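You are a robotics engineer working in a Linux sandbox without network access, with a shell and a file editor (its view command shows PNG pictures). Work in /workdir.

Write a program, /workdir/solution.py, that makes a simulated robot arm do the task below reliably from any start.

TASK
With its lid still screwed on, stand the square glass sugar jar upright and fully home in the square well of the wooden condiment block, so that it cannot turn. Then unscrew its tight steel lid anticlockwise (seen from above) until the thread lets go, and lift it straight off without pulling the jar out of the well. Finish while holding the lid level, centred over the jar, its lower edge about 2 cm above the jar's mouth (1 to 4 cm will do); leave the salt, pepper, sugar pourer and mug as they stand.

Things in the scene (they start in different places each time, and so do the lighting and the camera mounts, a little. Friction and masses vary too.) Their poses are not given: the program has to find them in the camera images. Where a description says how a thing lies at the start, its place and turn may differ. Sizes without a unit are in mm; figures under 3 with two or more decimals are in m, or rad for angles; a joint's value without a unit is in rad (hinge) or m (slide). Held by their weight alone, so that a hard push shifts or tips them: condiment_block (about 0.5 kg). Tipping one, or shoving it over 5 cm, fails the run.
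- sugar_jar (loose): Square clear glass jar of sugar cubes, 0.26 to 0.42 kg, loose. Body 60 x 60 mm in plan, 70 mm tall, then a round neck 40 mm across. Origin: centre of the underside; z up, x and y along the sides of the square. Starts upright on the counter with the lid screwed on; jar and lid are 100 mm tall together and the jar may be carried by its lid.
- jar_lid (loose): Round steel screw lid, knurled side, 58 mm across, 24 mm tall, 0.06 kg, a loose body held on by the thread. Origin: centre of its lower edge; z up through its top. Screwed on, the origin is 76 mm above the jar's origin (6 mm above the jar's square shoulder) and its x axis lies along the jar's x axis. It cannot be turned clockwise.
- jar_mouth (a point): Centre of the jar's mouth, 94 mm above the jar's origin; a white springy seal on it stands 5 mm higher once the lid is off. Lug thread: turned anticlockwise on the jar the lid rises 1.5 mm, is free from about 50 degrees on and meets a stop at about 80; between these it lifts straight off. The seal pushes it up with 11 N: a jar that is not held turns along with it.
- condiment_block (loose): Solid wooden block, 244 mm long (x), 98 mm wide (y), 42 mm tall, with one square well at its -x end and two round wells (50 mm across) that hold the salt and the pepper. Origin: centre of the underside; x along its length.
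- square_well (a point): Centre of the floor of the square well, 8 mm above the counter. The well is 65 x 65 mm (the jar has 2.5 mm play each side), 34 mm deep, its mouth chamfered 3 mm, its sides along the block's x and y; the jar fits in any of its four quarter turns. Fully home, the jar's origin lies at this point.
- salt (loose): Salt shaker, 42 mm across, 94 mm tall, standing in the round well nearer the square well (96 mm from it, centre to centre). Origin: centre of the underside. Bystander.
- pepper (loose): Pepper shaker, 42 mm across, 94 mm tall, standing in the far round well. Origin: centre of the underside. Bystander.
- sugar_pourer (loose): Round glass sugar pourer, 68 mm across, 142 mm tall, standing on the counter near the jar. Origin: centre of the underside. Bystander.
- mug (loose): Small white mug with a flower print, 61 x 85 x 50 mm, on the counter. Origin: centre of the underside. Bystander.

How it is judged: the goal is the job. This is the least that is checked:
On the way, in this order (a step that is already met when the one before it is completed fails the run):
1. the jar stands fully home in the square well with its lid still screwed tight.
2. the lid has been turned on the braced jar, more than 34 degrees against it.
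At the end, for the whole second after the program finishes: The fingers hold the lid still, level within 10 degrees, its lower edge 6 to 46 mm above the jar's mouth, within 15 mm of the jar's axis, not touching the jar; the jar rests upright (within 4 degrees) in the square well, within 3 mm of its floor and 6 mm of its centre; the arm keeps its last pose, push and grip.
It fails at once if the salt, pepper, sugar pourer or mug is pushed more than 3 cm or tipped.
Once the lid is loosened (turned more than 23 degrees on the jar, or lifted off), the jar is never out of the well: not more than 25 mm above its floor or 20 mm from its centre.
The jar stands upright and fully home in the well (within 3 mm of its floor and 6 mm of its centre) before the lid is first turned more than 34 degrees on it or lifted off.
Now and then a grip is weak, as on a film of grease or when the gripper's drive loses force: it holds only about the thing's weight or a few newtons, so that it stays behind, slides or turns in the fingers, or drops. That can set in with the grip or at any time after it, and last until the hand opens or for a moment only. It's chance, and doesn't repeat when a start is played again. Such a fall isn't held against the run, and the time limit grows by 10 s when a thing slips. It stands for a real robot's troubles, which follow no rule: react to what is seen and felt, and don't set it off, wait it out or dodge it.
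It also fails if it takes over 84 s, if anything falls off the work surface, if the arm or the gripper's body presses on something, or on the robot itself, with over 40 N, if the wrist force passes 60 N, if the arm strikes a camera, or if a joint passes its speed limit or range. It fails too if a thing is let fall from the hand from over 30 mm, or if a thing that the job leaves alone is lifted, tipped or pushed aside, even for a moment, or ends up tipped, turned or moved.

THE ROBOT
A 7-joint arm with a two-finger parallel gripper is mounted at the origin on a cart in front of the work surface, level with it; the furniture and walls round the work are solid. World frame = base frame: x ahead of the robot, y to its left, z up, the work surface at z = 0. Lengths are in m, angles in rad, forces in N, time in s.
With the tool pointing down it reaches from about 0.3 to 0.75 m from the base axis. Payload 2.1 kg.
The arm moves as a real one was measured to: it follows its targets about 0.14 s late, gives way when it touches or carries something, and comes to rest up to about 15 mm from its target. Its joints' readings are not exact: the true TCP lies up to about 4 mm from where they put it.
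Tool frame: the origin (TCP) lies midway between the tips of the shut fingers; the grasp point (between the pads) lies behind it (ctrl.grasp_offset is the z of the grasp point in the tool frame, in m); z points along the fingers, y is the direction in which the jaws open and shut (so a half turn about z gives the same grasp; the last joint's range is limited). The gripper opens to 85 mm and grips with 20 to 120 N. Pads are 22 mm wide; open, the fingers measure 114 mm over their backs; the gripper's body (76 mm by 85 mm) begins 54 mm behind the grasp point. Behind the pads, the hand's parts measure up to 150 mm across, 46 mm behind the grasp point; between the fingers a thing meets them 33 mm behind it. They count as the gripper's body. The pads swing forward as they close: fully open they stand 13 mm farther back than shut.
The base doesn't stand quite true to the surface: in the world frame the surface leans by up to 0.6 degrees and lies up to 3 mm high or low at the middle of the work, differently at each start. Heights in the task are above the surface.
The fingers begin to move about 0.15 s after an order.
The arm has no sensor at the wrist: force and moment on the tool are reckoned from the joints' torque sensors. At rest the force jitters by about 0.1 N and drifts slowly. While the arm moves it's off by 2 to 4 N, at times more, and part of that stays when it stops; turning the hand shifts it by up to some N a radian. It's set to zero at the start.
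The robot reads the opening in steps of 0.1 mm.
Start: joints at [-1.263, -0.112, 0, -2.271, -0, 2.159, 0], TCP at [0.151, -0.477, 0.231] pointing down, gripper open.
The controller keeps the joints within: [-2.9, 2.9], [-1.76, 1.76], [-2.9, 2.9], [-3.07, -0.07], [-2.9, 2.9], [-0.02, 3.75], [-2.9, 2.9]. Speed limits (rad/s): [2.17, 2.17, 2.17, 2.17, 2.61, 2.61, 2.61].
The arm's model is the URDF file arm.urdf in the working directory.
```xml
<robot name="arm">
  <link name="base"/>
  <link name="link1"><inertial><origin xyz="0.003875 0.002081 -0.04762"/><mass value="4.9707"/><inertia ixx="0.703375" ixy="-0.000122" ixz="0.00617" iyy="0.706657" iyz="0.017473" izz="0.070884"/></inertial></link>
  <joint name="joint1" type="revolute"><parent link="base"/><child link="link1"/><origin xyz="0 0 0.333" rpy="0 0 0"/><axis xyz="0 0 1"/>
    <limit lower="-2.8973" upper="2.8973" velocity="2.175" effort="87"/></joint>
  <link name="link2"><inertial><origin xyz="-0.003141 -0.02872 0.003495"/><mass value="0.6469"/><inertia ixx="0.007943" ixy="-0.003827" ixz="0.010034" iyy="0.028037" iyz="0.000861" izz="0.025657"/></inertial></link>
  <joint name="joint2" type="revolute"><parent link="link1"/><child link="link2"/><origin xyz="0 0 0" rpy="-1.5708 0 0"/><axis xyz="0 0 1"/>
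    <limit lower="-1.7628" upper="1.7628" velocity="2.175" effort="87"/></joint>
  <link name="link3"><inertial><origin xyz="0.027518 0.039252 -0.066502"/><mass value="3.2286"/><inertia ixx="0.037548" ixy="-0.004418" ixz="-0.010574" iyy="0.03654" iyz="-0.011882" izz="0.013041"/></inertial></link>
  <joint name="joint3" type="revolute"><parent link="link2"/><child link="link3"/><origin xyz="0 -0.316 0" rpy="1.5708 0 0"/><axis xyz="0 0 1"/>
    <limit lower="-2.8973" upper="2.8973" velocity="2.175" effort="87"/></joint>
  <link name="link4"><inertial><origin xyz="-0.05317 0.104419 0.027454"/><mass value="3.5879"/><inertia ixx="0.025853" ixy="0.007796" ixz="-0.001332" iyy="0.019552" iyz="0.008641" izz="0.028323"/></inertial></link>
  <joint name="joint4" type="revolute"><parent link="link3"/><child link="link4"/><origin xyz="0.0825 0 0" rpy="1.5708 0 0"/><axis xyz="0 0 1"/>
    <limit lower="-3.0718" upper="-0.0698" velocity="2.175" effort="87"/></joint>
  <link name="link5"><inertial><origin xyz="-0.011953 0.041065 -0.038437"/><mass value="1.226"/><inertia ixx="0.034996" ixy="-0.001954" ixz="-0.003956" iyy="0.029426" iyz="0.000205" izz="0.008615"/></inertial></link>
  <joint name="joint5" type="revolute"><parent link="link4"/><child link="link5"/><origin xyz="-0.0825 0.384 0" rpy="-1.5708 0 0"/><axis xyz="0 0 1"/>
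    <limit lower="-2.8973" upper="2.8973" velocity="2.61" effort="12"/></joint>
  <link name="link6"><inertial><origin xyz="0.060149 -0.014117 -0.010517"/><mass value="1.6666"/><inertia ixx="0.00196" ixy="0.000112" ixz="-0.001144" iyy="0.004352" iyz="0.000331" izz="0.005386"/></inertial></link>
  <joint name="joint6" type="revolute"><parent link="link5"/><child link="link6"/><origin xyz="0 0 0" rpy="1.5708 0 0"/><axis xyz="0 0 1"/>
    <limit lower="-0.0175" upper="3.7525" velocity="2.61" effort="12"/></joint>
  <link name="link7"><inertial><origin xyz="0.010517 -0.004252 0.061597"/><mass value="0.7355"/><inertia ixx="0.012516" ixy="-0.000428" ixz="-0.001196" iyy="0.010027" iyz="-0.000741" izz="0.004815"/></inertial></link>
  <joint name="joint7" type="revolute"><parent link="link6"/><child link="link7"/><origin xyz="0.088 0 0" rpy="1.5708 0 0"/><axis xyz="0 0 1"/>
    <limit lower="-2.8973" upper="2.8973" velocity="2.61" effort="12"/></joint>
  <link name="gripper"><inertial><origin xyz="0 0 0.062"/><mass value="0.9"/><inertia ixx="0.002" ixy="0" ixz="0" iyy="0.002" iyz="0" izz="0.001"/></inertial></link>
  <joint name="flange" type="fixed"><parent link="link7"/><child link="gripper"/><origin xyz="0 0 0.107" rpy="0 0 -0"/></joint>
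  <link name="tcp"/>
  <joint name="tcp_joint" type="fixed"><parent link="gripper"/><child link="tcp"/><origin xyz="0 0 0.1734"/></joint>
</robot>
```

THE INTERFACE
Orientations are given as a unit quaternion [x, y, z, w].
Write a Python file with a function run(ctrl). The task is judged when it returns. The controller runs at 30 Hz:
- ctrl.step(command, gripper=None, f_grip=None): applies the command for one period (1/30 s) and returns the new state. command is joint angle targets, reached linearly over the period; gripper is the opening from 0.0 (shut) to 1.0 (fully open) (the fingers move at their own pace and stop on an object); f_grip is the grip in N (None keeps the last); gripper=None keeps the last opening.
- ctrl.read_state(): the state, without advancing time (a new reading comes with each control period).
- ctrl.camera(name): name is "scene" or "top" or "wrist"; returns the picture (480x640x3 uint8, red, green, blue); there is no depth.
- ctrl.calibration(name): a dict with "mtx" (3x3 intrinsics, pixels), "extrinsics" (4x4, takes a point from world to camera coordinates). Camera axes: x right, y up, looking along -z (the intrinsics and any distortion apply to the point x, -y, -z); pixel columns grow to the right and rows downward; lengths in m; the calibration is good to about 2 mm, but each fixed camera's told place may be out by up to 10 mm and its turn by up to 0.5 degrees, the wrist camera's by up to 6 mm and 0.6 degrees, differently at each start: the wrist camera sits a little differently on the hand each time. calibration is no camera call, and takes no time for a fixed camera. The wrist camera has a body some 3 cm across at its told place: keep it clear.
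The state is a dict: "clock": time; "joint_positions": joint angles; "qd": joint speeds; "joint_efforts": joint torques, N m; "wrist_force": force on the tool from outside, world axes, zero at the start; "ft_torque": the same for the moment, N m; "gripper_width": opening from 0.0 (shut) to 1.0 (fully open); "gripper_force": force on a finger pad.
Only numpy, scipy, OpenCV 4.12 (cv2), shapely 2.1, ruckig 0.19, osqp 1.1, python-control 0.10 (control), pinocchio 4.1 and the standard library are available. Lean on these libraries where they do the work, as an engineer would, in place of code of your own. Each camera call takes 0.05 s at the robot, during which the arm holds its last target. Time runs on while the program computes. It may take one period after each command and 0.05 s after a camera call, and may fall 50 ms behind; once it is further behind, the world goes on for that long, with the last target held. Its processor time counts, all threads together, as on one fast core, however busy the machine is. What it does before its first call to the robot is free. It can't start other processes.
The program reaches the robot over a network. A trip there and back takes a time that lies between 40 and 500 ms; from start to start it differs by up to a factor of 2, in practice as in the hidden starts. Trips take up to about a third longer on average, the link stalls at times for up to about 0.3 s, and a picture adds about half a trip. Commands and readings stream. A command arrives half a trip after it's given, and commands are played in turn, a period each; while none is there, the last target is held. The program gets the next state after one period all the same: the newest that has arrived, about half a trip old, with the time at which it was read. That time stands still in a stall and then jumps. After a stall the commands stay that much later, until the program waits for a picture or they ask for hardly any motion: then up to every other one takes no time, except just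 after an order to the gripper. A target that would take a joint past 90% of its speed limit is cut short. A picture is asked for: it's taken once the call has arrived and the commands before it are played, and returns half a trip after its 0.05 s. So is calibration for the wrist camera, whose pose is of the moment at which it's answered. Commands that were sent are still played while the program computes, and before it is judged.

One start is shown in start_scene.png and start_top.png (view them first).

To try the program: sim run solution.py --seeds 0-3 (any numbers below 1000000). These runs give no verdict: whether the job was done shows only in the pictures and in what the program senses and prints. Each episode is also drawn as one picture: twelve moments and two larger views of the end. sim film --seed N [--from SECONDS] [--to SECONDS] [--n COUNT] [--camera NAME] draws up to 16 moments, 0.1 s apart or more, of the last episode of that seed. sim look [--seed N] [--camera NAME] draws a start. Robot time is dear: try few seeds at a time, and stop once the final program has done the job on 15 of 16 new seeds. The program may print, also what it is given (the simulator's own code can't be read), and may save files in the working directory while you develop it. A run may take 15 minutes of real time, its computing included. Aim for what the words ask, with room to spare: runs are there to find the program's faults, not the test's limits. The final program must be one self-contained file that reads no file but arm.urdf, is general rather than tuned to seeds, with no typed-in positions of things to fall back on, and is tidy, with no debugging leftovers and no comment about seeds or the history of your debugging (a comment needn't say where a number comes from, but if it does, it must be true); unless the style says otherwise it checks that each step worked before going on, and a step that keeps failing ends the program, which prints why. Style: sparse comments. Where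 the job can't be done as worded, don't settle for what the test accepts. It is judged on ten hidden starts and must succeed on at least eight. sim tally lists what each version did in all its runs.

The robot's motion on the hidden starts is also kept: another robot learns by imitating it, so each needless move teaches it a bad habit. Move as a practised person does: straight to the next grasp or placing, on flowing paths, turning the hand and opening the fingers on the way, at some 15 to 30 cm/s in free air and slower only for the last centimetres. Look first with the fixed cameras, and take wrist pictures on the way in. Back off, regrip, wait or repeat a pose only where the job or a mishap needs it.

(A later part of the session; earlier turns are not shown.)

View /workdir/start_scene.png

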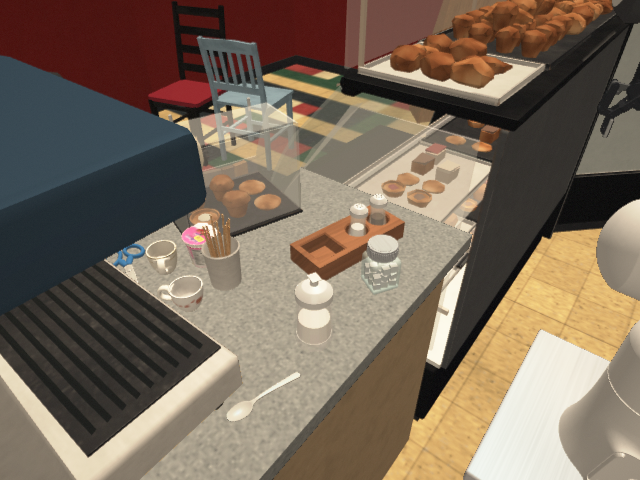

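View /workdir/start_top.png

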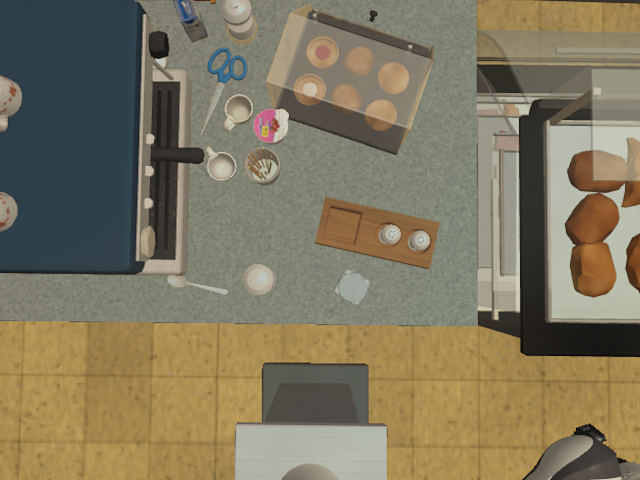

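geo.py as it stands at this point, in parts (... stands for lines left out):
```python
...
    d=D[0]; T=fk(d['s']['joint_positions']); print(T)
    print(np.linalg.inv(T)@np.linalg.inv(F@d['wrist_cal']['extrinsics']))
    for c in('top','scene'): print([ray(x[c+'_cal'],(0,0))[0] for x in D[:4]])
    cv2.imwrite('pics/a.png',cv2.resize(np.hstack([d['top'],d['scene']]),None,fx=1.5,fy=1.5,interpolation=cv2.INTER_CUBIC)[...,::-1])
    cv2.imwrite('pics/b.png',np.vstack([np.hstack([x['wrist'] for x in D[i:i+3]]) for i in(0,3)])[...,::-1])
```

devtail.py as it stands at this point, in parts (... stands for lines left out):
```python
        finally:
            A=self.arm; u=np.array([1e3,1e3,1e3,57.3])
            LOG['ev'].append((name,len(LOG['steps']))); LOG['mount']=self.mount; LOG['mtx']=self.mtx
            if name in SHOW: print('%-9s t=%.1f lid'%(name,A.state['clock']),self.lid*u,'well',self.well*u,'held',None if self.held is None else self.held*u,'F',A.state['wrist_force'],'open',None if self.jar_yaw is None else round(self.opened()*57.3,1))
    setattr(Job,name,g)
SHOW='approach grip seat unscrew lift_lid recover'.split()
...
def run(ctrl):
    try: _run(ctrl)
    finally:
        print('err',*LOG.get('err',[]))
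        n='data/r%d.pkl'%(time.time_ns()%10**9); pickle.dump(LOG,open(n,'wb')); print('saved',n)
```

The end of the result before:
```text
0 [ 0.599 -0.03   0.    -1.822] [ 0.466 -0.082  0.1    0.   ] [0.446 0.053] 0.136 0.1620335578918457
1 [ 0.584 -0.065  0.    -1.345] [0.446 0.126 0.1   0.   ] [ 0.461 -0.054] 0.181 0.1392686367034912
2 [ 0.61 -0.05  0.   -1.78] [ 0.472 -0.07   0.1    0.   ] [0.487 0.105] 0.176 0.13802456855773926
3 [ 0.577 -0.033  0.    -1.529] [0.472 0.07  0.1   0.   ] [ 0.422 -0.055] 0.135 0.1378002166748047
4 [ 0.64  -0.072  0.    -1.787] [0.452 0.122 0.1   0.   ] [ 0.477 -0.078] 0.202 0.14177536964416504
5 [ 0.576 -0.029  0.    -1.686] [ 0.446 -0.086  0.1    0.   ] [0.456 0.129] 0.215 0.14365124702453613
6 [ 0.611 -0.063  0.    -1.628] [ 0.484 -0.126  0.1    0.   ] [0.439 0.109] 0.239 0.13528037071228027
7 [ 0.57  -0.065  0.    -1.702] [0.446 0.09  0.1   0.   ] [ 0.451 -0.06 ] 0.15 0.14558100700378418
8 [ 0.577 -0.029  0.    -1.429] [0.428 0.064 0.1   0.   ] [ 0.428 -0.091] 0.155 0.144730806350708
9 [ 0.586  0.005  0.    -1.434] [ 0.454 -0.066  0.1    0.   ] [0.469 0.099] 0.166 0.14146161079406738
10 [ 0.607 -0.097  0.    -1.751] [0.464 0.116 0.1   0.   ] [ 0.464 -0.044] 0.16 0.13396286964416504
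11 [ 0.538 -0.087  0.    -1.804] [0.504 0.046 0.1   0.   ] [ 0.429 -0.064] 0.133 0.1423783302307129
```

```bash
cd /workdir; bash go.sh 0
```

```text
seed 0: ran (16.46 s, 0.23 s of it while the program computed)
  peaks (forces smoothed over 0.04 s; joint_speed as a share of its limit): {'wrist_N': 16.12, 'joint_speed': 0.54}
  printed:
    approach  t=4.7 lid [460.2 -80.4 102.3 154. ] well [ 593.4  -27.7    1.3 -103.9] held None F [-2.9  0.4 -1.4] open None
    grip      t=6.7 lid [460.2 -80.4 102.3 154. ] well [ 593.4  -27.7    1.3 -103.9] held [ -0.9   0.   23.1 198.3] F [-1.7  0.8  1. ] open None
    seat      t=10.8 lid [594.  -27.3 110.8 166.2] well [ 593.6  -27.5    2.5 -103.8] held [ -0.2   0.1  22.8 198. ] F [-4.3  0.8  2.3] open -5.0
    unscrew   t=13.1 lid [593.5 -27.2 109.2 236.3] well [ 593.3  -25.7    2.1 -103.8] held [ -0.4   0.1  23.3 198.1] F [-5.1 -3.4 14.5] open 65.1
    lift_lid  t=15.0 lid [595.6 -26.7 148.1 236.4] well [ 593.3  -25.7    2.1 -103.8] held [ -0.3   0.2  23.1 198.2] F [-6.1 -5.3 -2.6] open 65.2
    done: the jar is home and its lid is held above the mouth
    err [0.  0.7 0.7 0.1] [1.4 0.2 1.9 0. ] [ 1.3  0.5 -0.6  0.1] [0.4 0.3 0.3 0. ] [-0.4  0.2 -2.  -0. ] [ 2.1  0.3 -1.8  0. ]
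seed 0 drawn, picture: /workdir/pics/film_14_0.png
1 run
```

```bash
cd /workdir; cat > show.py <<'E'
import sys,pickle; from solution import *; from geo import fk,m,dd
import matplotlib; matplotlib.use('Agg'); import matplotlib.pyplot as plt
L=pickle.load(open(f'data/run{sys.argv[1]}.pkl','rb')); S=L['steps']
out=[]
for k,(im,q,t) in enumerate(L['pics']):
    v=View(im,L['mtx'],fk(q)@L['mount']); im=im.copy()
    def dots(P,c):
        for u in v.project(P): cv2.circle(im,tuple(np.round(u).astype(int)),0,c,-1)
    for i,g,r,w in L['wells']:
        if i==k and w is not None: dots(moved(upright(w),block_edges(moved(np.linalg.inv(upright(w)),v.eye))[:,0]),(0,255,0))
    for i,g,r,h,l in L['lids']:
        if i==k and l is not None:
            dots(moved(upright(l),ring(LID_RIM,0,np.arange(0,6.28,.08))),(255,0,0)); dots(moved(upright(l),grid(np.linspace(-.02,.02,20),[0],[0])),(255,0,0))
            c=ring(.0424,-.1,np.pi/4+np.arange(5)*np.pi/2)
            for j in range(4): dots(moved(upright(l),np.linspace(c[j],c[j+1],14)),(0,0,255))
    cv2.putText(im,'%.1f'%t,(5,20),0,.6,(255,255,0)); out.append(im)
n=2 if len(out)<5 else 3
while len(out)%n: out.append(out[0]*0)
cv2.imwrite('pics/a.png',np.vstack([np.hstack(out[i:i+n]) for i in range(0,len(out),n)])[...,::-1])
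t=np.array([s[2]['clock'] for s in S]); P=np.array([s[4] for s in S]); T=np.array([fk(s[2]['joint_positions']) for s in S])
fig,ax=plt.subplots(7,1,figsize=(16,15),sharex=True)
for k in range(3): ax[k].plot(t,P[:,k]*1e3,t,T[:,k,3]*1e3); ax[k].set_ylim(np.percentile(P[90:,k],0)*1e3-10,np.percentile(P[90:,k],100)*1e3+10)
ax[3].plot(t,np.degrees(P[:,3]),t,np.degrees(np.arctan2(T[:,1,0],T[:,0,0])),t,np.degrees(T[:,0,2])*10,t,np.degrees(T[:,1,2])*10)
ax[4].plot(t,[s[2]['wrist_force'] for s in S]); ax[5].plot(t,[s[2]['ft_torque'] for s in S]); ax[6].plot(t,[[s[2]['gripper_width']*85,s[2]['gripper_force']] for s in S])
for a in ax: a.grid(True)
plt.tight_layout(); plt.savefig('pics/b.png',dpi=90)
E
python3 show.py 0
```

View /workdir/pics/a.png

View /workdir/pics/b.png

View /workdir/pics/film_14_0.png

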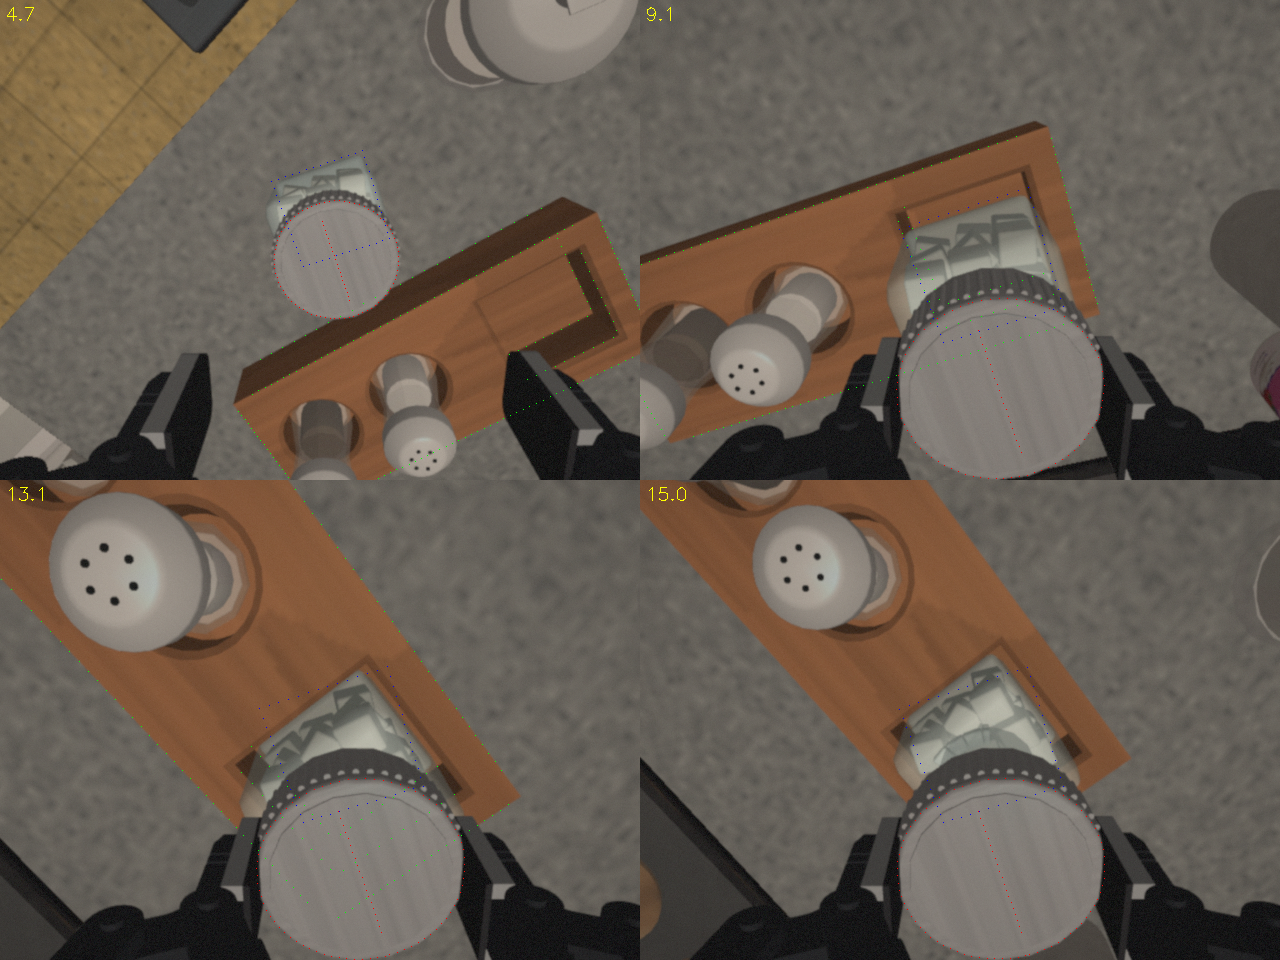

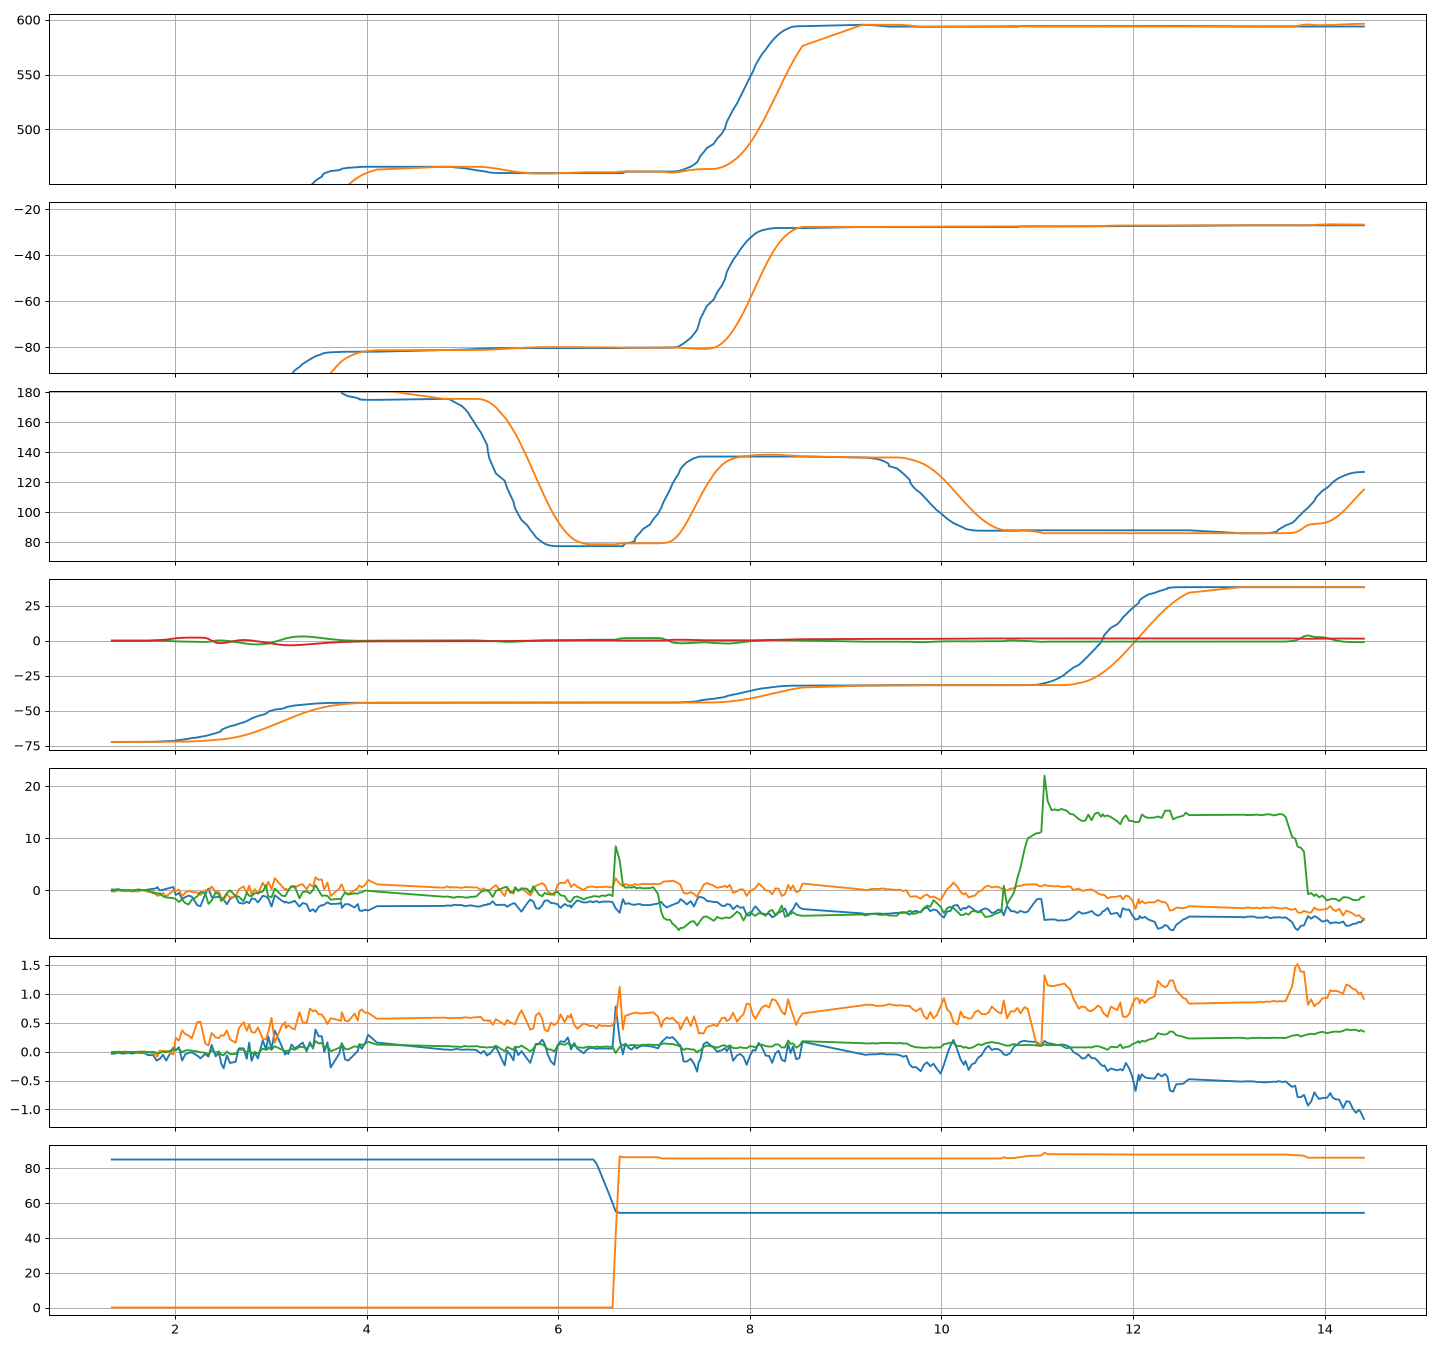

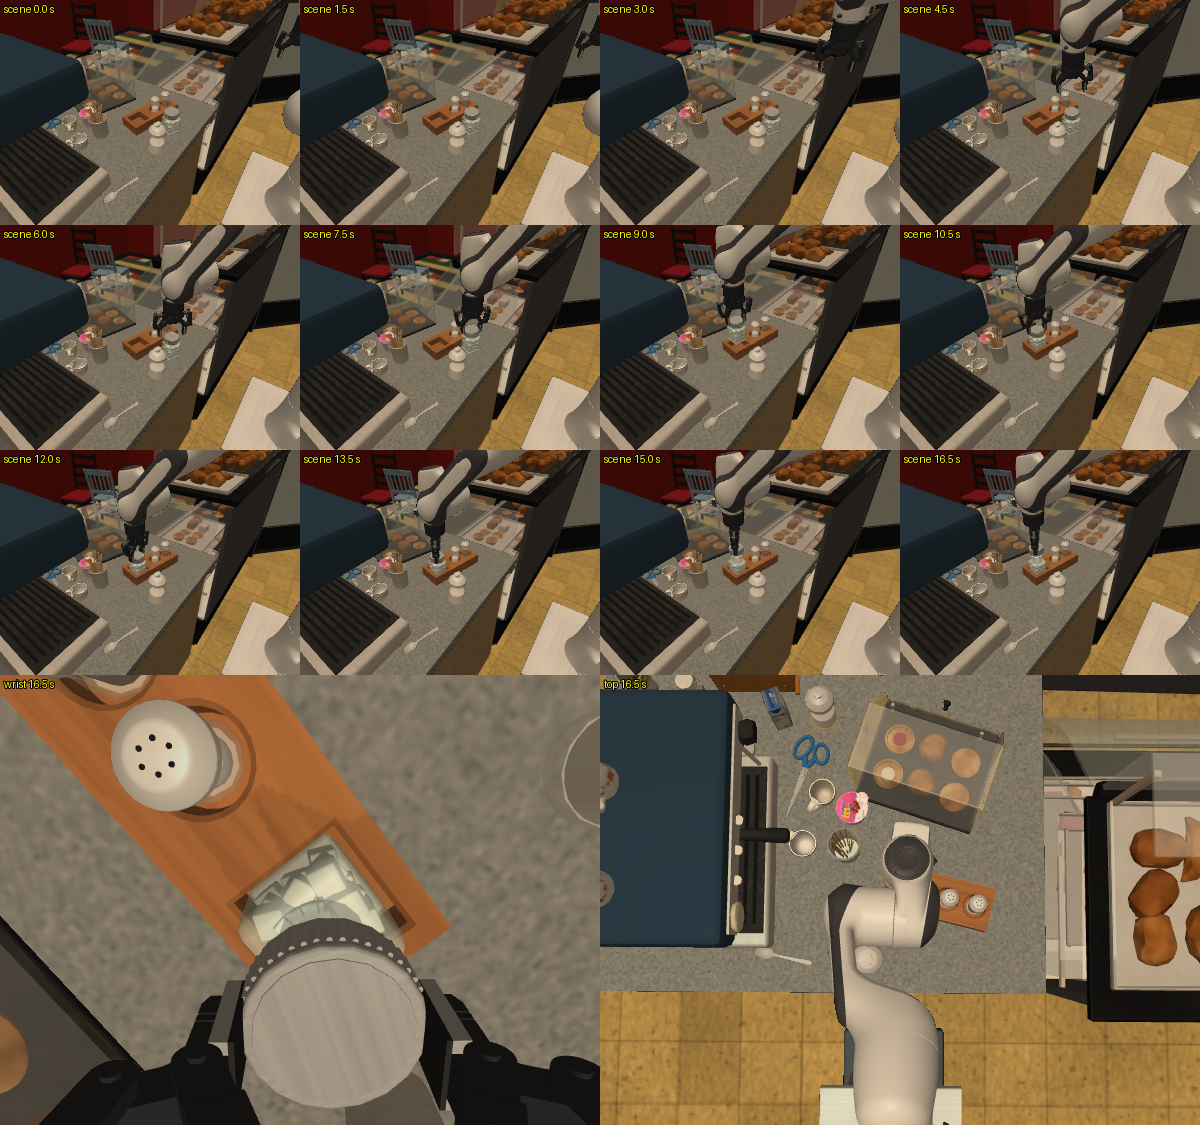

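```bash
cd /workdir; cat > ed.py <<'E'
s=open('solution.py').read()
def rep(a,b):
    global s
    assert s.count(a)==1,(s.count(a),a); s=s.replace(a,b)
def between(a,b,new):
    global s
    i=s.index(a); j=s.index(b,i) if b else len(s); s=s[:i]+new+s[j:]
rep('''Places are (x, y, z, yaw) in the world frame. The lid's place is the centre of its top.''',
'''A place is (x, y, z, yaw, lean about x, lean about y) in the world frame. The hand's place is its TCP,
the lid's the centre of its top, the well's the spot of counter under it.''')
rep("UP = np.array([0, 0, 1.0, 0])","UP = np.array([0, 0, 1.0])\nTOOL_DOWN = np.diag([1, -1, -1, 1.0])")
rep('''HOVER, CARRY_GAP, LID_GAP = 0.075, 0.017, 0.022
PLAY, TURN = np.radians(5), np.radians(65)
FREE_FROM = np.radians(56)''','''HELD_GAP = (0.049, 0.062)  # finger gap that means the lid is between the pads
HOVER, CARRY_GAP, LID_GAP = 0.075, 0.017, 0.022
SEAL_LIFT = 0.003  # how far the seal raises a loose lid
PLAY, TURN, FREE_FROM = np.radians([3, 65, 57])
LEVEL, MAX_LEAN = np.radians([3.5, 30])''')
between("def upright(","def moved(",'''def upright(x, y, z, yaw):
    return np.array([x, y, z, yaw, 0, 0])


def pose_of(place):
    return rigid(place[:3], (*place[4:], 0)) @ rigid(turn=(0, 0, place[3]))


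def place_of(pose):
    axis = np.cross(UP, pose[:3, 2])
    lean = axis / np.sinc(np.arccos(min(pose[2, 2], 1)) / np.pi)
    flat = pin.exp3(-lean) @ pose[:3, 0]
    return np.r_[pose[:3, 3], np.arctan2(flat[1], flat[0]), lean[:2]]


''')
rep('''def bezier(points, u):''','''def cruise(curve, speed, ramp):
    """The curve's points a period apart, gathering speed over the ramp time and losing it again."""
    along = np.r_[0, np.cumsum(np.linalg.norm(np.diff(curve[:, :3], axis=0), axis=1))]
    duration = along[-1] / speed + ramp
    t = ticks(duration)
    covered = np.cumsum(ease(t, 0, ramp) * (1 - ease(t, duration - ramp, duration)))
    return np.column_stack([np.interp(covered * along[-1] / covered[-1], along, column) for column in curve.T])


def bezier(points, u):''')
rep('''    """The place on the counter under the square well, with the block's yaw."""\n''','')
rep("return np.r_[centre[:2] + WELL_X * rz(yaw)[:2, 0], 0, wrap(yaw)]","return upright(*centre[:2] + WELL_X * rz(yaw)[:2, 0], 0, wrap(yaw))")
rep("return np.r_[peaks[np.argmax(scores)][0], JAR_TOP, 0]","return upright(*peaks[np.argmax(scores)][0], JAR_TOP, 0)")
rep("def fit_edges(view, samples, rise, pose_of,","def fit_edges(view, samples, rise, posed,")
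s=s.replace("pose_of(guess + x","posed(guess + x").replace("which pose_of(parameters)","which posed(parameters)")
rep("    up, lines = UP[:3], []\n","    lines = []\n")
s=s.replace("* up,","* UP,").replace(", up))",", UP))")
between("def fit_well(","# The arm\n",'''def fit_well(view, guess, reach):
    """The well's place within reach of the guess, or None if too little of the block shows."""
    samples = block_edges(moved(np.linalg.inv(pose_of(guess)), view.eye))
    steps = np.linspace(-reach, reach, 2 * round(reach / 0.0015) + 1)
    shift = best_shift(view, moved(pose_of(guess), samples), wood_rise, grid(steps, steps, [0]))
    well, share = fit_edges(view, samples, wood_rise, lambda x: rigid(x[:3], x[3] * UP),
                            guess[:4] + (*shift, 0), (0.003, 0.003, 0.002, 0.03), (8, 4, 2))
    return upright(*well) if share > 0.15 else None


def streak_angle(view, pose):
    """Direction and clarity of the lid's brushing, which runs along a side of the jar while the lid is tight."""
    steps = np.linspace(-0.015, 0.015, 48)
    patch = grid(steps, steps, [0]).reshape(48, 48, 3)

    def contrast(angle):
        rows = view.colours(moved(pose, patch @ rz(angle).T)).mean((1, 2))
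        return np.std(rows[2:] - rows[:-2])

    coarse = np.radians(np.arange(0, 180, 3))
    scores = np.array([contrast(angle) for angle in coarse])
    fine = coarse[scores.argmax()] + np.radians(np.linspace(-4, 4, 17))
    a, b, _ = np.polyfit(fine, [contrast(angle) for angle in fine], 2)
    return np.clip(-b / (2 * a), fine[0], fine[-1]), scores.max() / np.median(scores)


def fit_rim(view, start):
    """The place of a lid's rim near a point, leaning only if that fits clearly better, and its share of fit."""
    angles = np.linspace(0, 2 * np.pi, 96, endpoint=False)
    rim = np.stack([ring(LID_RIM, 0, angles), ring(LID_RIM, 0, angles + 0.02), ring(LID_RIM - 0.001, 0, angles)], 1)
    sigma = (0.003, 0.003, 0.004, 0.1, 0.1)
    centre, share = fit_edges(view, rim, grey_rise, rigid, start, sigma[:3], (6, 3, 2))
    if share < 0.8:
        x, leaning_share = fit_edges(view, rim, grey_rise, lambda x: rigid(x[:3], (*x[3:], 0)),
                                     np.r_[centre, 0, 0], sigma, (12, 6, 3, 2))
        if leaning_share > share + 0.12 and LEVEL < np.hypot(*x[3:]) < MAX_LEAN:
            return np.insert(x, 3, 0), leaning_share
    return upright(*centre, 0), share


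def fit_lid(view, guess, reach, heights):
    """The lid's place within reach of the line of sight to the guess and near one of the heights, or None."""
    peaks, half = [], reach + LID_R + 0.003
    for z in heights:
        x, y, _ = view.eye + (guess[:3] - view.eye) * (z - view.eye[2]) / (guess[2] - view.eye[2])
        found = circle_peaks(view, z, LID_RIM, (x - half, x + half, y - half, y + half), 0.001, 3)
        peaks += [(score, np.r_[xy, z]) for xy, score in found]
    best_share, lid = 0.35, None
    for _, start in sorted(peaks, key=lambda peak: -peak[0])[:5]:
        place, share = fit_rim(view, start)
        if share > best_share and min(heights) - 0.012 < place[2] < max(heights) + 0.012:
            place[3], clarity = streak_angle(view, pose_of(place))
            if clarity > 3:
                best_share, lid = share, place
        if best_share > 0.7:
            break
    return lid


def jar_stayed(before, after, lid, rise):
    """Whether the sugar seen under the lid before it rose is now seen in the same place rather than higher."""
    facing = np.arctan2(*(before.eye - lid[:3])[1::-1]) + np.linspace(-0.7, 0.7, 40)
    points = np.vstack([lid[:3] + ring(0.026, -depth, facing) for depth in np.linspace(0.04, 0.06, 10)])
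    old, same, higher = (view.colours(points + shift).mean(1)
                         for view, shift in ((before, 0), (after, 0), (after, rise)))
    return np.corrcoef(old, higher)[0, 1] < max(np.corrcoef(old, same)[0, 1], 0.8)


''')
rep('''        self.place = self.measured()
''','''        self.place = self.place_at(self.q)
''')
between("    def measured(","    def gap(",'''    def place_at(self, q):
        return place_of(self.pose(q) @ TOOL_DOWN)

    def measured(self):
        return self.place_at(np.array(self.state["joint_positions"]))

''')
rep("turn = rz(place[3]) @ np.diag([1, -1, -1])","turn = (pose_of(place) @ TOOL_DOWN)[:3, :3]")
rep('''        pose = self.pose(self.q)
        self.place = np.r_[pose[:3, 3], np.arctan2(pose[1, 0], pose[0, 0])]
''','''        self.place = self.place_at(self.q)
''')
rep("Follows paths of places with the tool pointing down, offsetting","Follows paths of places, offsetting")
rep("return np.linalg.inv(np.diag([1, -1, -1, 1.0]) @ calibration[\"extrinsics\"])","return np.linalg.inv(calibration[\"extrinsics\"]) @ np.diag([1, -1, -1, 1])")
between("class Job:",None,'''class Job:
    def __init__(self, ctrl):
        self.ctrl, self.arm = ctrl, Arm(ctrl)
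        wrist = ctrl.calibration("wrist")
        self.mtx, self.mount = wrist["mtx"], np.linalg.inv(self.arm.pose(self.arm.q)) @ camera_pose(wrist)
        top, scene = (View(ctrl.camera(name), ctrl.calibration(name)["mtx"], camera_pose(ctrl.calibration(name)))
                      for name in ("top", "scene"))
        self.well, self.lid = find_well(top), find_lid(top, scene)
        self.pourer = find_pourer(top, scene, self.lid)
        self.view = None  # the latest wrist picture
        self.hold = None  # the lid's pose in the hand
        self.home = None  # the tight lid's place, once the jar is in the well
        self.free = False

    def run(self):
        self.approach()
        for retries_left in range(4, -1, -1):
            try:
                self.grip()
                if self.home is None:
                    self.carry()
                    self.seat()
                if not self.free:
                    self.unscrew()
                self.lift_lid()
                return
            except Slip as slip:
                if not retries_left:
                    raise Failure(f"the grip keeps failing: {slip}")
                print(f"gripping again: {slip}")
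                self.recover()

    def picture(self):
        image = self.ctrl.camera("wrist")
        self.arm.sync()
        return image

    def look(self, image=None):
        image = self.picture() if image is None else image
        self.view = View(image, self.mtx, self.arm.pose(self.arm.q) @ self.mount)

    def sight_well(self, reach):
        well = fit_well(self.view, self.well, reach)
        if well is not None:
            self.well = well
        return well is not None

    def sight_hold(self):
        """Update the hold from the picture; False if the lid is not made out in it."""
        self.check_held()
        guess = self.held_lid()
        lid = fit_lid(self.view, guess, 0.008, guess[2] + np.array([0, -0.008, -0.016, 0.007]))
        if lid is not None:
            lid[3] = guess[3] + wrap(lid[3] - guess[3], np.pi)
        self.lid = guess if lid is None else lid
        self.note_hold()
        return lid is not None

    def note_hold(self):
        self.hold = np.linalg.inv(pose_of(self.arm.place)) @ pose_of(self.lid)

    def held_lid(self):
        return place_of(pose_of(self.arm.place) @ self.hold)

    def hand_for(self, lid):
        return place_of(pose_of(lid) @ np.linalg.inv(self.hold))

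    def lost(self):
        """Whether the fingers have closed on nothing; until then the lid's place follows the hand."""
        if self.arm.gap() < HELD_GAP[0]:
            return True
        self.lid[:2] = (pose_of(self.arm.measured()) @ self.hold)[:2, 3]
        return False

    def check_held(self):
        if self.lost():
            raise Slip("the lid left the fingers")

    def firm(self):
        return self.arm.state["gripper_force"] > 0.5 * GRIP_FORCE

    def well_heading(self):
        """The hand's yaw from which the wrist camera looks at the well across a corner of the block."""
        return wrap(self.well[3] + np.pi / 2, np.pi) - np.radians(30)

    def grip_heading(self):
        """A yaw near the one wanted at the well that keeps the open hand away from the pourer."""
        yaws = self.well_heading() + np.radians(np.arange(-60, 61, 5))
        reach = 0.055 * np.c_[-np.sin(yaws), np.cos(yaws)]
        room = np.array([LineString([self.lid[:2] - r, self.lid[:2] + r]).distance(Point(self.pourer))
                         for r in reach]) - POURER_R - 0.02
        return yaws[np.argmax(np.minimum(room, 0.035) - 0.01 * np.abs(yaws - self.well_heading()))]

    def over_well(self, height, yaw):
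        """The lid's place with the jar's underside at a height, square to the well nearest to a yaw."""
        return upright(*self.well[:2], self.well[2] + height + JAR_TOP, yaw + wrap(self.well[3] - yaw, np.pi / 2))

    def is_home(self):
        offset = self.lid - self.over_well(WELL_FLOOR, self.lid[3])
        return np.hypot(*offset[:2]) < 0.006 and offset[2] < 0.005 and not offset[4:].any()

    def approach(self):
        """Swing in close to the base, clear of the furniture beside the counter, and sight lid and well."""
        start, goal = self.arm.place, upright(*self.lid[:2], JAR_TOP + HOVER, self.grip_heading())
        bearing = np.arctan2(start[1], start[0]) + 0.55
        inner = upright(*0.28 * rz(bearing)[:2, 0], start[2] + 0.02, start[3])
        points = [start, inner, goal + upright(-0.05, 0, 0.07, 0), goal]
        self.arm.follow(cruise(bezier(points, np.linspace(0, 1, 400)[:, None]), 0.3, 0.8), gripper=1.0)
        image = self.picture()
        self.mount = fit_mount(image, self.mtx, self.mount)
        self.look(image)
        lid = fit_lid(self.view, self.lid, 0.03, [JAR_TOP])
        if lid is None:
            raise Failure("the wrist camera does not see the lid where the fixed cameras did")
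        shift = lid[:2] - self.lid[:2]  # the top camera's error, common to all it saw
        self.lid = lid
        self.well[:2] += shift
        self.pourer += shift
        self.sight_well(0.009)

    def grip(self):
        arm, axes = self.arm, pose_of(self.lid)[:3, :3]
        start = arm.place
        goal = np.r_[self.lid[:3] - GRIP_DEPTH * axes[:, 2], start[3], self.lid[4:]]
        offset = np.r_[(start - goal)[:3] @ axes, (start - goal)[3:]]
        duration = 0.5 + np.linalg.norm(offset * (2, 2, 1, 0, 0.2, 0.2)) / 0.15
        t = ticks(duration)
        left = offset * (1 - ease(t, 0, duration * np.array([0.6, 0.6, 1, 1, 0.6, 0.6])))
        arm.follow(goal + np.c_[left[:, :3] @ axes.T, left[:, 3:]], gripper=0.0, grip_at=duration - 0.15)
        arm.wait(lambda: self.firm() or arm.gap() < HELD_GAP[0], 1.5)
        arm.sync()
        if not (self.firm() and HELD_GAP[0] < arm.gap() < HELD_GAP[1]):
            raise Slip(f"the fingers closed to {1000 * arm.gap():.0f} mm with {arm.state['gripper_force']:.0f} N")
        self.note_hold()
        self.hold[1, 3] = 0  # closing centres the lid between the pads

    def carry(self):
        arm = self.arm
        yaw = self.well_heading() + place_of(self.hold)[3]
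        start, goal = arm.place, self.hand_for(self.over_well(BLOCK_TOP + CARRY_GAP, yaw))
        shakers = [self.well[:2] + x * rz(self.well[3])[:2, 0] for x in (SALT_X, SALT_X + 0.06)]
        discs = [(self.pourer, POURER_R + JAR_CORNER + 0.005)] + [(xy, SALT_R + JAR_CORNER) for xy in shakers]
        points, clearance = detour(start[:2], goal[:2], discs)
        peak = goal[2] if clearance > 0.005 else goal[2] + POURER_TOP - BLOCK_TOP
        rise = 0.5 + abs(peak - start[2]) / 0.15
        leave = rise - 0.4
        arrive = leave + travel_time(start, goal)
        end = arrive + (peak - goal[2]) / 0.1
        t = ticks(end)
        u = ease(t, leave, arrive)
        z = start[2] + (peak - start[2]) * ease(t, 0, rise) + (goal[2] - peak) * ease(t, arrive - 0.4, end)
        path = np.c_[bezier(points, u), z, start[3:] + u * (goal - start)[3:]]
        arm.follow(path, -JAR_WEIGHT * ease(t, 0, 0.3), abort=self.lost)
        self.check_held()

    def seat(self):
        arm = self.arm
        for _ in range(3):
            self.look()
            self.sight_hold()
            if not self.sight_well(0.006):
                raise Failure("the wrist camera does not see the block under the jar")
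            home = self.over_well(WELL_FLOOR, self.lid[3])
            start, goal = arm.place, self.hand_for(home)
            align = 0.35 + np.linalg.norm((goal - start) * (1, 1, 0, 0.04, 0.1, 0.1)) / 0.04
            down = align + 0.9
            t = ticks(down + 0.3)
            progress = np.tile(ease(t, 0, align), 6)
            progress[:, 2:3] = ease(t, align - 0.35, down)
            push = arm.push + (PRESS_FORCE - arm.push) * ease(t, down - 0.15, down + 0.3)
            if arm.follow(start + progress * (goal - start), push, abort=self.lost):
                arm.wait(lambda: arm.measured()[2] < goal[2] + 0.003 and arm.state["wrist_force"][2] > 5, 1.2)
            arm.sync()
            self.check_held()
            self.lid = upright(*self.held_lid()[:4])
            if not self.is_home():
                self.look()
                self.sight_hold()
            if self.is_home():
                self.home = np.r_[self.lid[:2], home[2:]]
                return
            print("the jar did not go home")
            arm.move(self.hand_for(self.over_well(BLOCK_TOP + CARRY_GAP, home[3])), 0.9, push=-JAR_WEIGHT)
        raise Failure("the jar does not go home in the well")

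    def opened(self):
        """How far the lid is turned on the jar, allowing for the jar's play in the well."""
        return wrap(self.lid[3] - self.home[3] - PLAY - np.pi / 4, np.pi) + np.pi / 4

    def unscrew(self):
        """Pressing down eases the lugs and keeps the block from turning."""
        arm = self.arm
        for _ in range(3):
            lid, turn, before = self.held_lid(), TURN - self.opened(), self.hold
            if arm.push < PRESS_FORCE / 2:
                arm.move(arm.place, 0.4, push=PRESS_FORCE)
            duration = 0.6 + abs(turn) / 1.1
            angles = turn * ease(ticks(duration), 0, duration)[:, 0]
            arm.follow(np.array([self.hand_for(lid + upright(0, 0, 0, angle)) for angle in angles]))
            self.look()
            if not self.sight_hold():
                raise Slip("the lid cannot be made out in the fingers")
            block_yaw = self.well[3]
            self.sight_well(0.006)
            self.home[3] += self.well[3] - block_yaw
            self.free = self.opened() > FREE_FROM
            if self.slid(before):
                raise Slip("the fingers slid on the lid")
            if self.free:
                return
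        raise Failure("the lid does not turn on the jar")

    def slid(self, before):
        change = place_of(np.linalg.inv(before) @ self.hold)
        return not self.firm() or np.linalg.norm(change[:3]) > 0.006 or np.abs(change[3:]).max() > np.radians(7)

    def lift_lid(self):
        arm, before, view, lid = self.arm, self.hold, self.view, self.held_lid()
        rest = upright(*self.home[:3] + SEAL_LIFT * UP, lid[3])
        raised = rest + upright(0, 0, JAR_MOUTH + LID_GAP + LID_HEIGHT - JAR_TOP - SEAL_LIFT, 0)
        start, goal = arm.place, self.hand_for(raised)
        t = ticks(1.2)
        progress = ease(t, np.array([0.6, 0.6, 0.2, 0.6, 0.6, 0.6]), 1.2)
        arm.follow(start + progress * (goal - start), arm.push + (-0.6 - arm.push) * ease(t, 0, 0.4), abort=self.lost)
        self.check_held()
        self.look()
        self.sight_hold()
        stayed = jar_stayed(view, self.view, lid, (arm.place - start)[:3])
        if stayed and not self.slid(before) and abs(self.lid[2] - raised[2]) < 0.01:
            return
        arm.move(self.hand_for(rest), 1.0, abort=self.lost)
        if not stayed:
            raise Failure("the jar came up with the lid")
        raise Slip("the lid slid in the fingers as it was lifted")

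    def recover(self):
        """Let go, find the lid again and see how far the job has come."""
        arm, dropped = self.arm, self.arm.gap() < HELD_GAP[0]
        floor = self.well[2] + JAR_TOP
        if self.home is None:
            yaw, heights = self.grip_heading(), floor + np.array([0, WELL_FLOOR, 0.025, BLOCK_TOP])
        else:
            yaw = arm.place[3] if self.free else self.well_heading()
            heights = self.home[2] + np.array([0, 0.008, 0.016])
        if dropped and self.home is None:
            goal = upright(*self.lid[:2], floor + HOVER, yaw)
        else:
            goal = upright(*self.lid[:2], max(arm.place[2], self.lid[2] - GRIP_DEPTH), yaw)
        start, push = arm.place, arm.push
        arrive = 0.4 + travel_time(start, goal) if np.abs(goal - start).max() > 0.01 else 0.7
        t = ticks(arrive)
        progress = ease(t, np.array([0.4, 0.4, 0.15, 0.4, 0.4, 0.4]), np.array([1, 1, 0.7, 1, 1, 1]) * arrive)
        arm.follow(start + progress * (goal - start), push * (1 - ease(t, 0, 0.2)), gripper=1.0, grip_at=0.1)
        self.look()
        lid = fit_lid(self.view, np.r_[self.lid[:2], heights[0]], 0.06 if dropped else 0.015, heights)
        if lid is None:
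            raise Failure("after the slip the lid is not to be seen face up; it or the jar may have fallen over")
        self.lid = lid
        if self.home is None:
            self.sight_well(0.009)
            if self.is_home():
                self.home = np.r_[lid[:2], self.over_well(WELL_FLOOR, lid[3])[2:]]


def run(ctrl):
    try:
        Job(ctrl).run()
        print("done: the jar is home and its lid is held above the mouth")
    except Failure as failure:
        print(f"stopped: {failure}")
''')
open('solution.py','w').write(s)
s=open('devtail.py').read()
s=s.replace("57.3])","57.3,57.3,57.3])").replace("None if self.held is None else self.held*u","None if self.hold is None else place_of(self.hold)*u").replace("self.jar_yaw","self.home").replace("[1e3,1e3,1e3,57.3,57.3,57.3])\nArm.sync","[1e3,1e3,1e3,57.3,57.3,57.3])\nArm.sync")
s=s.replace("*LOG.get('err',[]))","*[e[:3] for e in LOG.get('err',[])]); print('fits',*LOG.get('q',[]))")
s+='''
_fe=fit_edges
def fit_edges(v,S,rise,p,g,sg,r):
    o=_fe(v,S,rise,p,g,sg,r); LOG.setdefault('q',[]).append('%s%.2f'%({3:'L',4:'W',5:'T',6:'M'}[len(g)],o[1])); return o
_sa=streak_angle
def streak_angle(v,p):
    o=_sa(v,p); LOG['q'].append('c%.0f'%o[1]); return o
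'''
open('devtail.py','w').write(s)
s=open('show.py').read().replace('upright(','pose_of('); open('show.py','w').write(s)
E
python3 ed.py; bash go.sh 1-3
```

```text
seed 1: ran (17.51 s, 0.24 s of it while the program computed)
  peaks (forces smoothed over 0.04 s; joint_speed as a share of its limit): {'wrist_N': 18.03, 'joint_speed': 0.51}
  printed:
    approach  t=5.0 lid [450.8 116.8  99.7 176.3   0.    0. ] well [588.8 -73.9   0.  -77.1   0.    0. ] held None F [0.8 3.3 0.6] open None
    grip      t=6.9 lid [450.8 116.8  99.7 176.3   0.    0. ] well [588.8 -73.9   0.  -77.1   0.    0. ] held [  -0.5    0.    23.7 -166.9   -0.1    0.1] F [2.9 5.2 1. ] open None
    seat      t=11.9 lid [ 592.8  -73.7  107.2 -166.9    0.     0. ] well [592.4 -74.3  -1.2 -77.    0.    0. ] held [  -0.1   -0.1   24.2 -165.8    0.1   -0. ] F [2.5 2.2 8.2] open -2.9
    unscrew   t=14.2 lid [592.6 -73.3 105.9 -99.    0.    0. ] well [590.8 -72.7  -1.4 -77.    0.    0. ] held [  -0.2    0.    24.4 -165.9   -0.1   -0.1] F [-2.8  8.8 16. ] open 65.0
    lift_lid  t=16.0 lid [595.1 -73.3 144.7 -99.    0.    0. ] well [590.8 -72.7  -1.4 -77.    0.    0. ] held [  -0.     0.    24.  -165.9   -0.2   -0.1] F [-2.4  6.  -2. ] open 65.0
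    done: the jar is home and its lid is held above the mouth
    err [ 1.   0.8 -0.2] [1.1 1.8 1.3] [ 0.1  1.  -1.3] [0.4 0.6 0.4] [-0.1  0.5 -1.6] [ 2.2  0.2 -1.7]
    fits M1.00 L0.99 c7 W0.06 L0.74 T0.74 c9 W0.48 L0.74 T0.73 c9 W0.35 L0.75 T0.73 c8
seed 2: ran (17.51 s, 0.17 s of it while the program computed)
  peaks (forces smoothed over 0.04 s; joint_speed as a share of its limit): {'wrist_N': 16.2, 'joint_speed': 0.49}
  printed:
    approach  t=5.1 lid [463.3 -70.6  98.4  10.4   0.    0. ] well [ 603.   -50.4   -2.2 -101.8    0.     0. ] held None F [ 1.  -0.1  1.2] open None
    grip      t=7.1 lid [463.3 -70.6  98.4  10.4   0.    0. ] well [ 603.   -50.4   -2.2 -101.8    0.     0. ] held [ 0.2  0.  23.6 52.1 -0.1  0.1] F [-0.1  0.1  1.6] open None
    seat      t=11.6 lid [602.8 -48.5 107.9 -11.6   0.    0. ] well [ 602.4  -48.7   -0.1 -101.6    0.     0. ] held [-0.3  0.1 24.6 53.6 -0.2  0. ] F [ 1.2 -0.6  9.2] open -3.0
    unscrew   t=14.1 lid [602.9 -48.6 105.9  56.2   0.    0. ] well [ 602.9  -49.1   -1.3 -101.7    0.     0. ] held [ 0.2  0.2 24.3 53.3 -0.1 -0.1] F [ 0.6  1.2 13.3] open 64.9
    lift_lid  t=16.0 lid [605.2 -48.8 145.7  56.1   0.    0. ] well [ 602.9  -49.1   -1.3 -101.7    0.     0. ] held [ 0.4  0.2 23.8 53.2 -0.1 -0.3] F [-0.9  1.5 -0.5] open 64.8
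    done: the jar is home and its lid is held above the mouth
    err [ 0.9  0.3 -0. ] [1.5 2.  1.4] [1.7 0.7 1. ] [ 0.4  0.2 -0. ] [-0.5 -0.3 -1.6] [ 2.1 -0.3 -1.7]
    fits M1.00 L1.00 c6 W0.71 L0.72 T0.74 c6 W0.43 L0.72 T0.74 c6 W0.36 L0.72 T0.75 c6
seed 3: ran (23.15 s, 0.22 s of it while the program computed)
  peaks (forces smoothed over 0.04 s; joint_speed as a share of its limit): {'wrist_N': 16.18, 'joint_speed': 0.55}
  printed:
    approach  t=5.5 lid [469.5  77.9  95.6  39.1   0.    0. ] well [575.6 -22.8  -2.6 -87.7   0.    0. ] held None F [-0.7 -0.7 -2.6] open None
    grip      t=7.5 lid [469.5  77.9  95.6  39.1   0.    0. ] well [575.6 -22.8  -2.6 -87.7   0.    0. ] held [-1.1  0.  23.8 86.5 -0.1  0.1] F [-0.7 -1.5 -0. ] open None
    gripping again: the lid left the fingers
    recover   t=10.5 lid [472.5  79.5  95.9  42.3   0.    0. ] well [575.7 -22.9  -2.7 -87.7   0.    0. ] held [-1.1  0.  23.8 86.5 -0.1  0.1] F [-0.5 -1.4 -1.6] open None
    grip      t=12.5 lid [472.5  79.5  95.9  42.3   0.    0. ] well [575.7 -22.9  -2.7 -87.7   0.    0. ] held [-1.2  0.  24.  90.  -0.1  0.1] F [-0.   0.3 -1.4] open None
    seat      t=17.3 lid [576.9 -21.9 105.9  92.5   0.    0. ] well [577.2 -21.8  -1.7 -87.6   0.    0. ] held [-1.2  0.1 25.3 90.   0.  -0. ] F [-2.4  1.1  8.9] open -2.9
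    unscrew   t=19.7 lid [577.3 -22.3 104.5 160.4   0.    0. ] well [576.1 -15.8  -2.6 -87.6   0.    0. ] held [-1.2  0.1 25.5 89.9 -0.1 -0.1] F [-4.2 -1.8 16. ] open 65.0
    lift_lid  t=21.6 lid [579.3 -22.2 144.5 160.3   0.    0. ] well [576.1 -15.8  -2.6 -87.6   0.    0. ] held [-1.1  0.1 25.4 89.8 -0.2 -0.1] F [-1.6 -2.6 -1.7] open 64.9
    done: the jar is home and its lid is held above the mouth
    err [ 1.   0.7 -0.4] [ 1.5 -0.3  1.2] [ 1.6 -0.3 -1.7] [ 1.3 -0.4  1. ] [ 0.9  0.9 -0.5] [-0.3 -0.2 -0.4] [ 0.4 -0.3 -1.6] [ 2.2 -0.3 -1.6]
    fits M1.00 L1.00 c9 W0.53 L1.00 c9 W0.48 L0.80 c10 W0.46 L0.82 c9 W0.33 L0.80 c9
seed 1 drawn, picture: /workdir/pics/film_17_1.png
seed 2 drawn, picture: /workdir/pics/film_17_2.png
seed 3 drawn, picture: /workdir/pics/film_17_3.png
3 run
```

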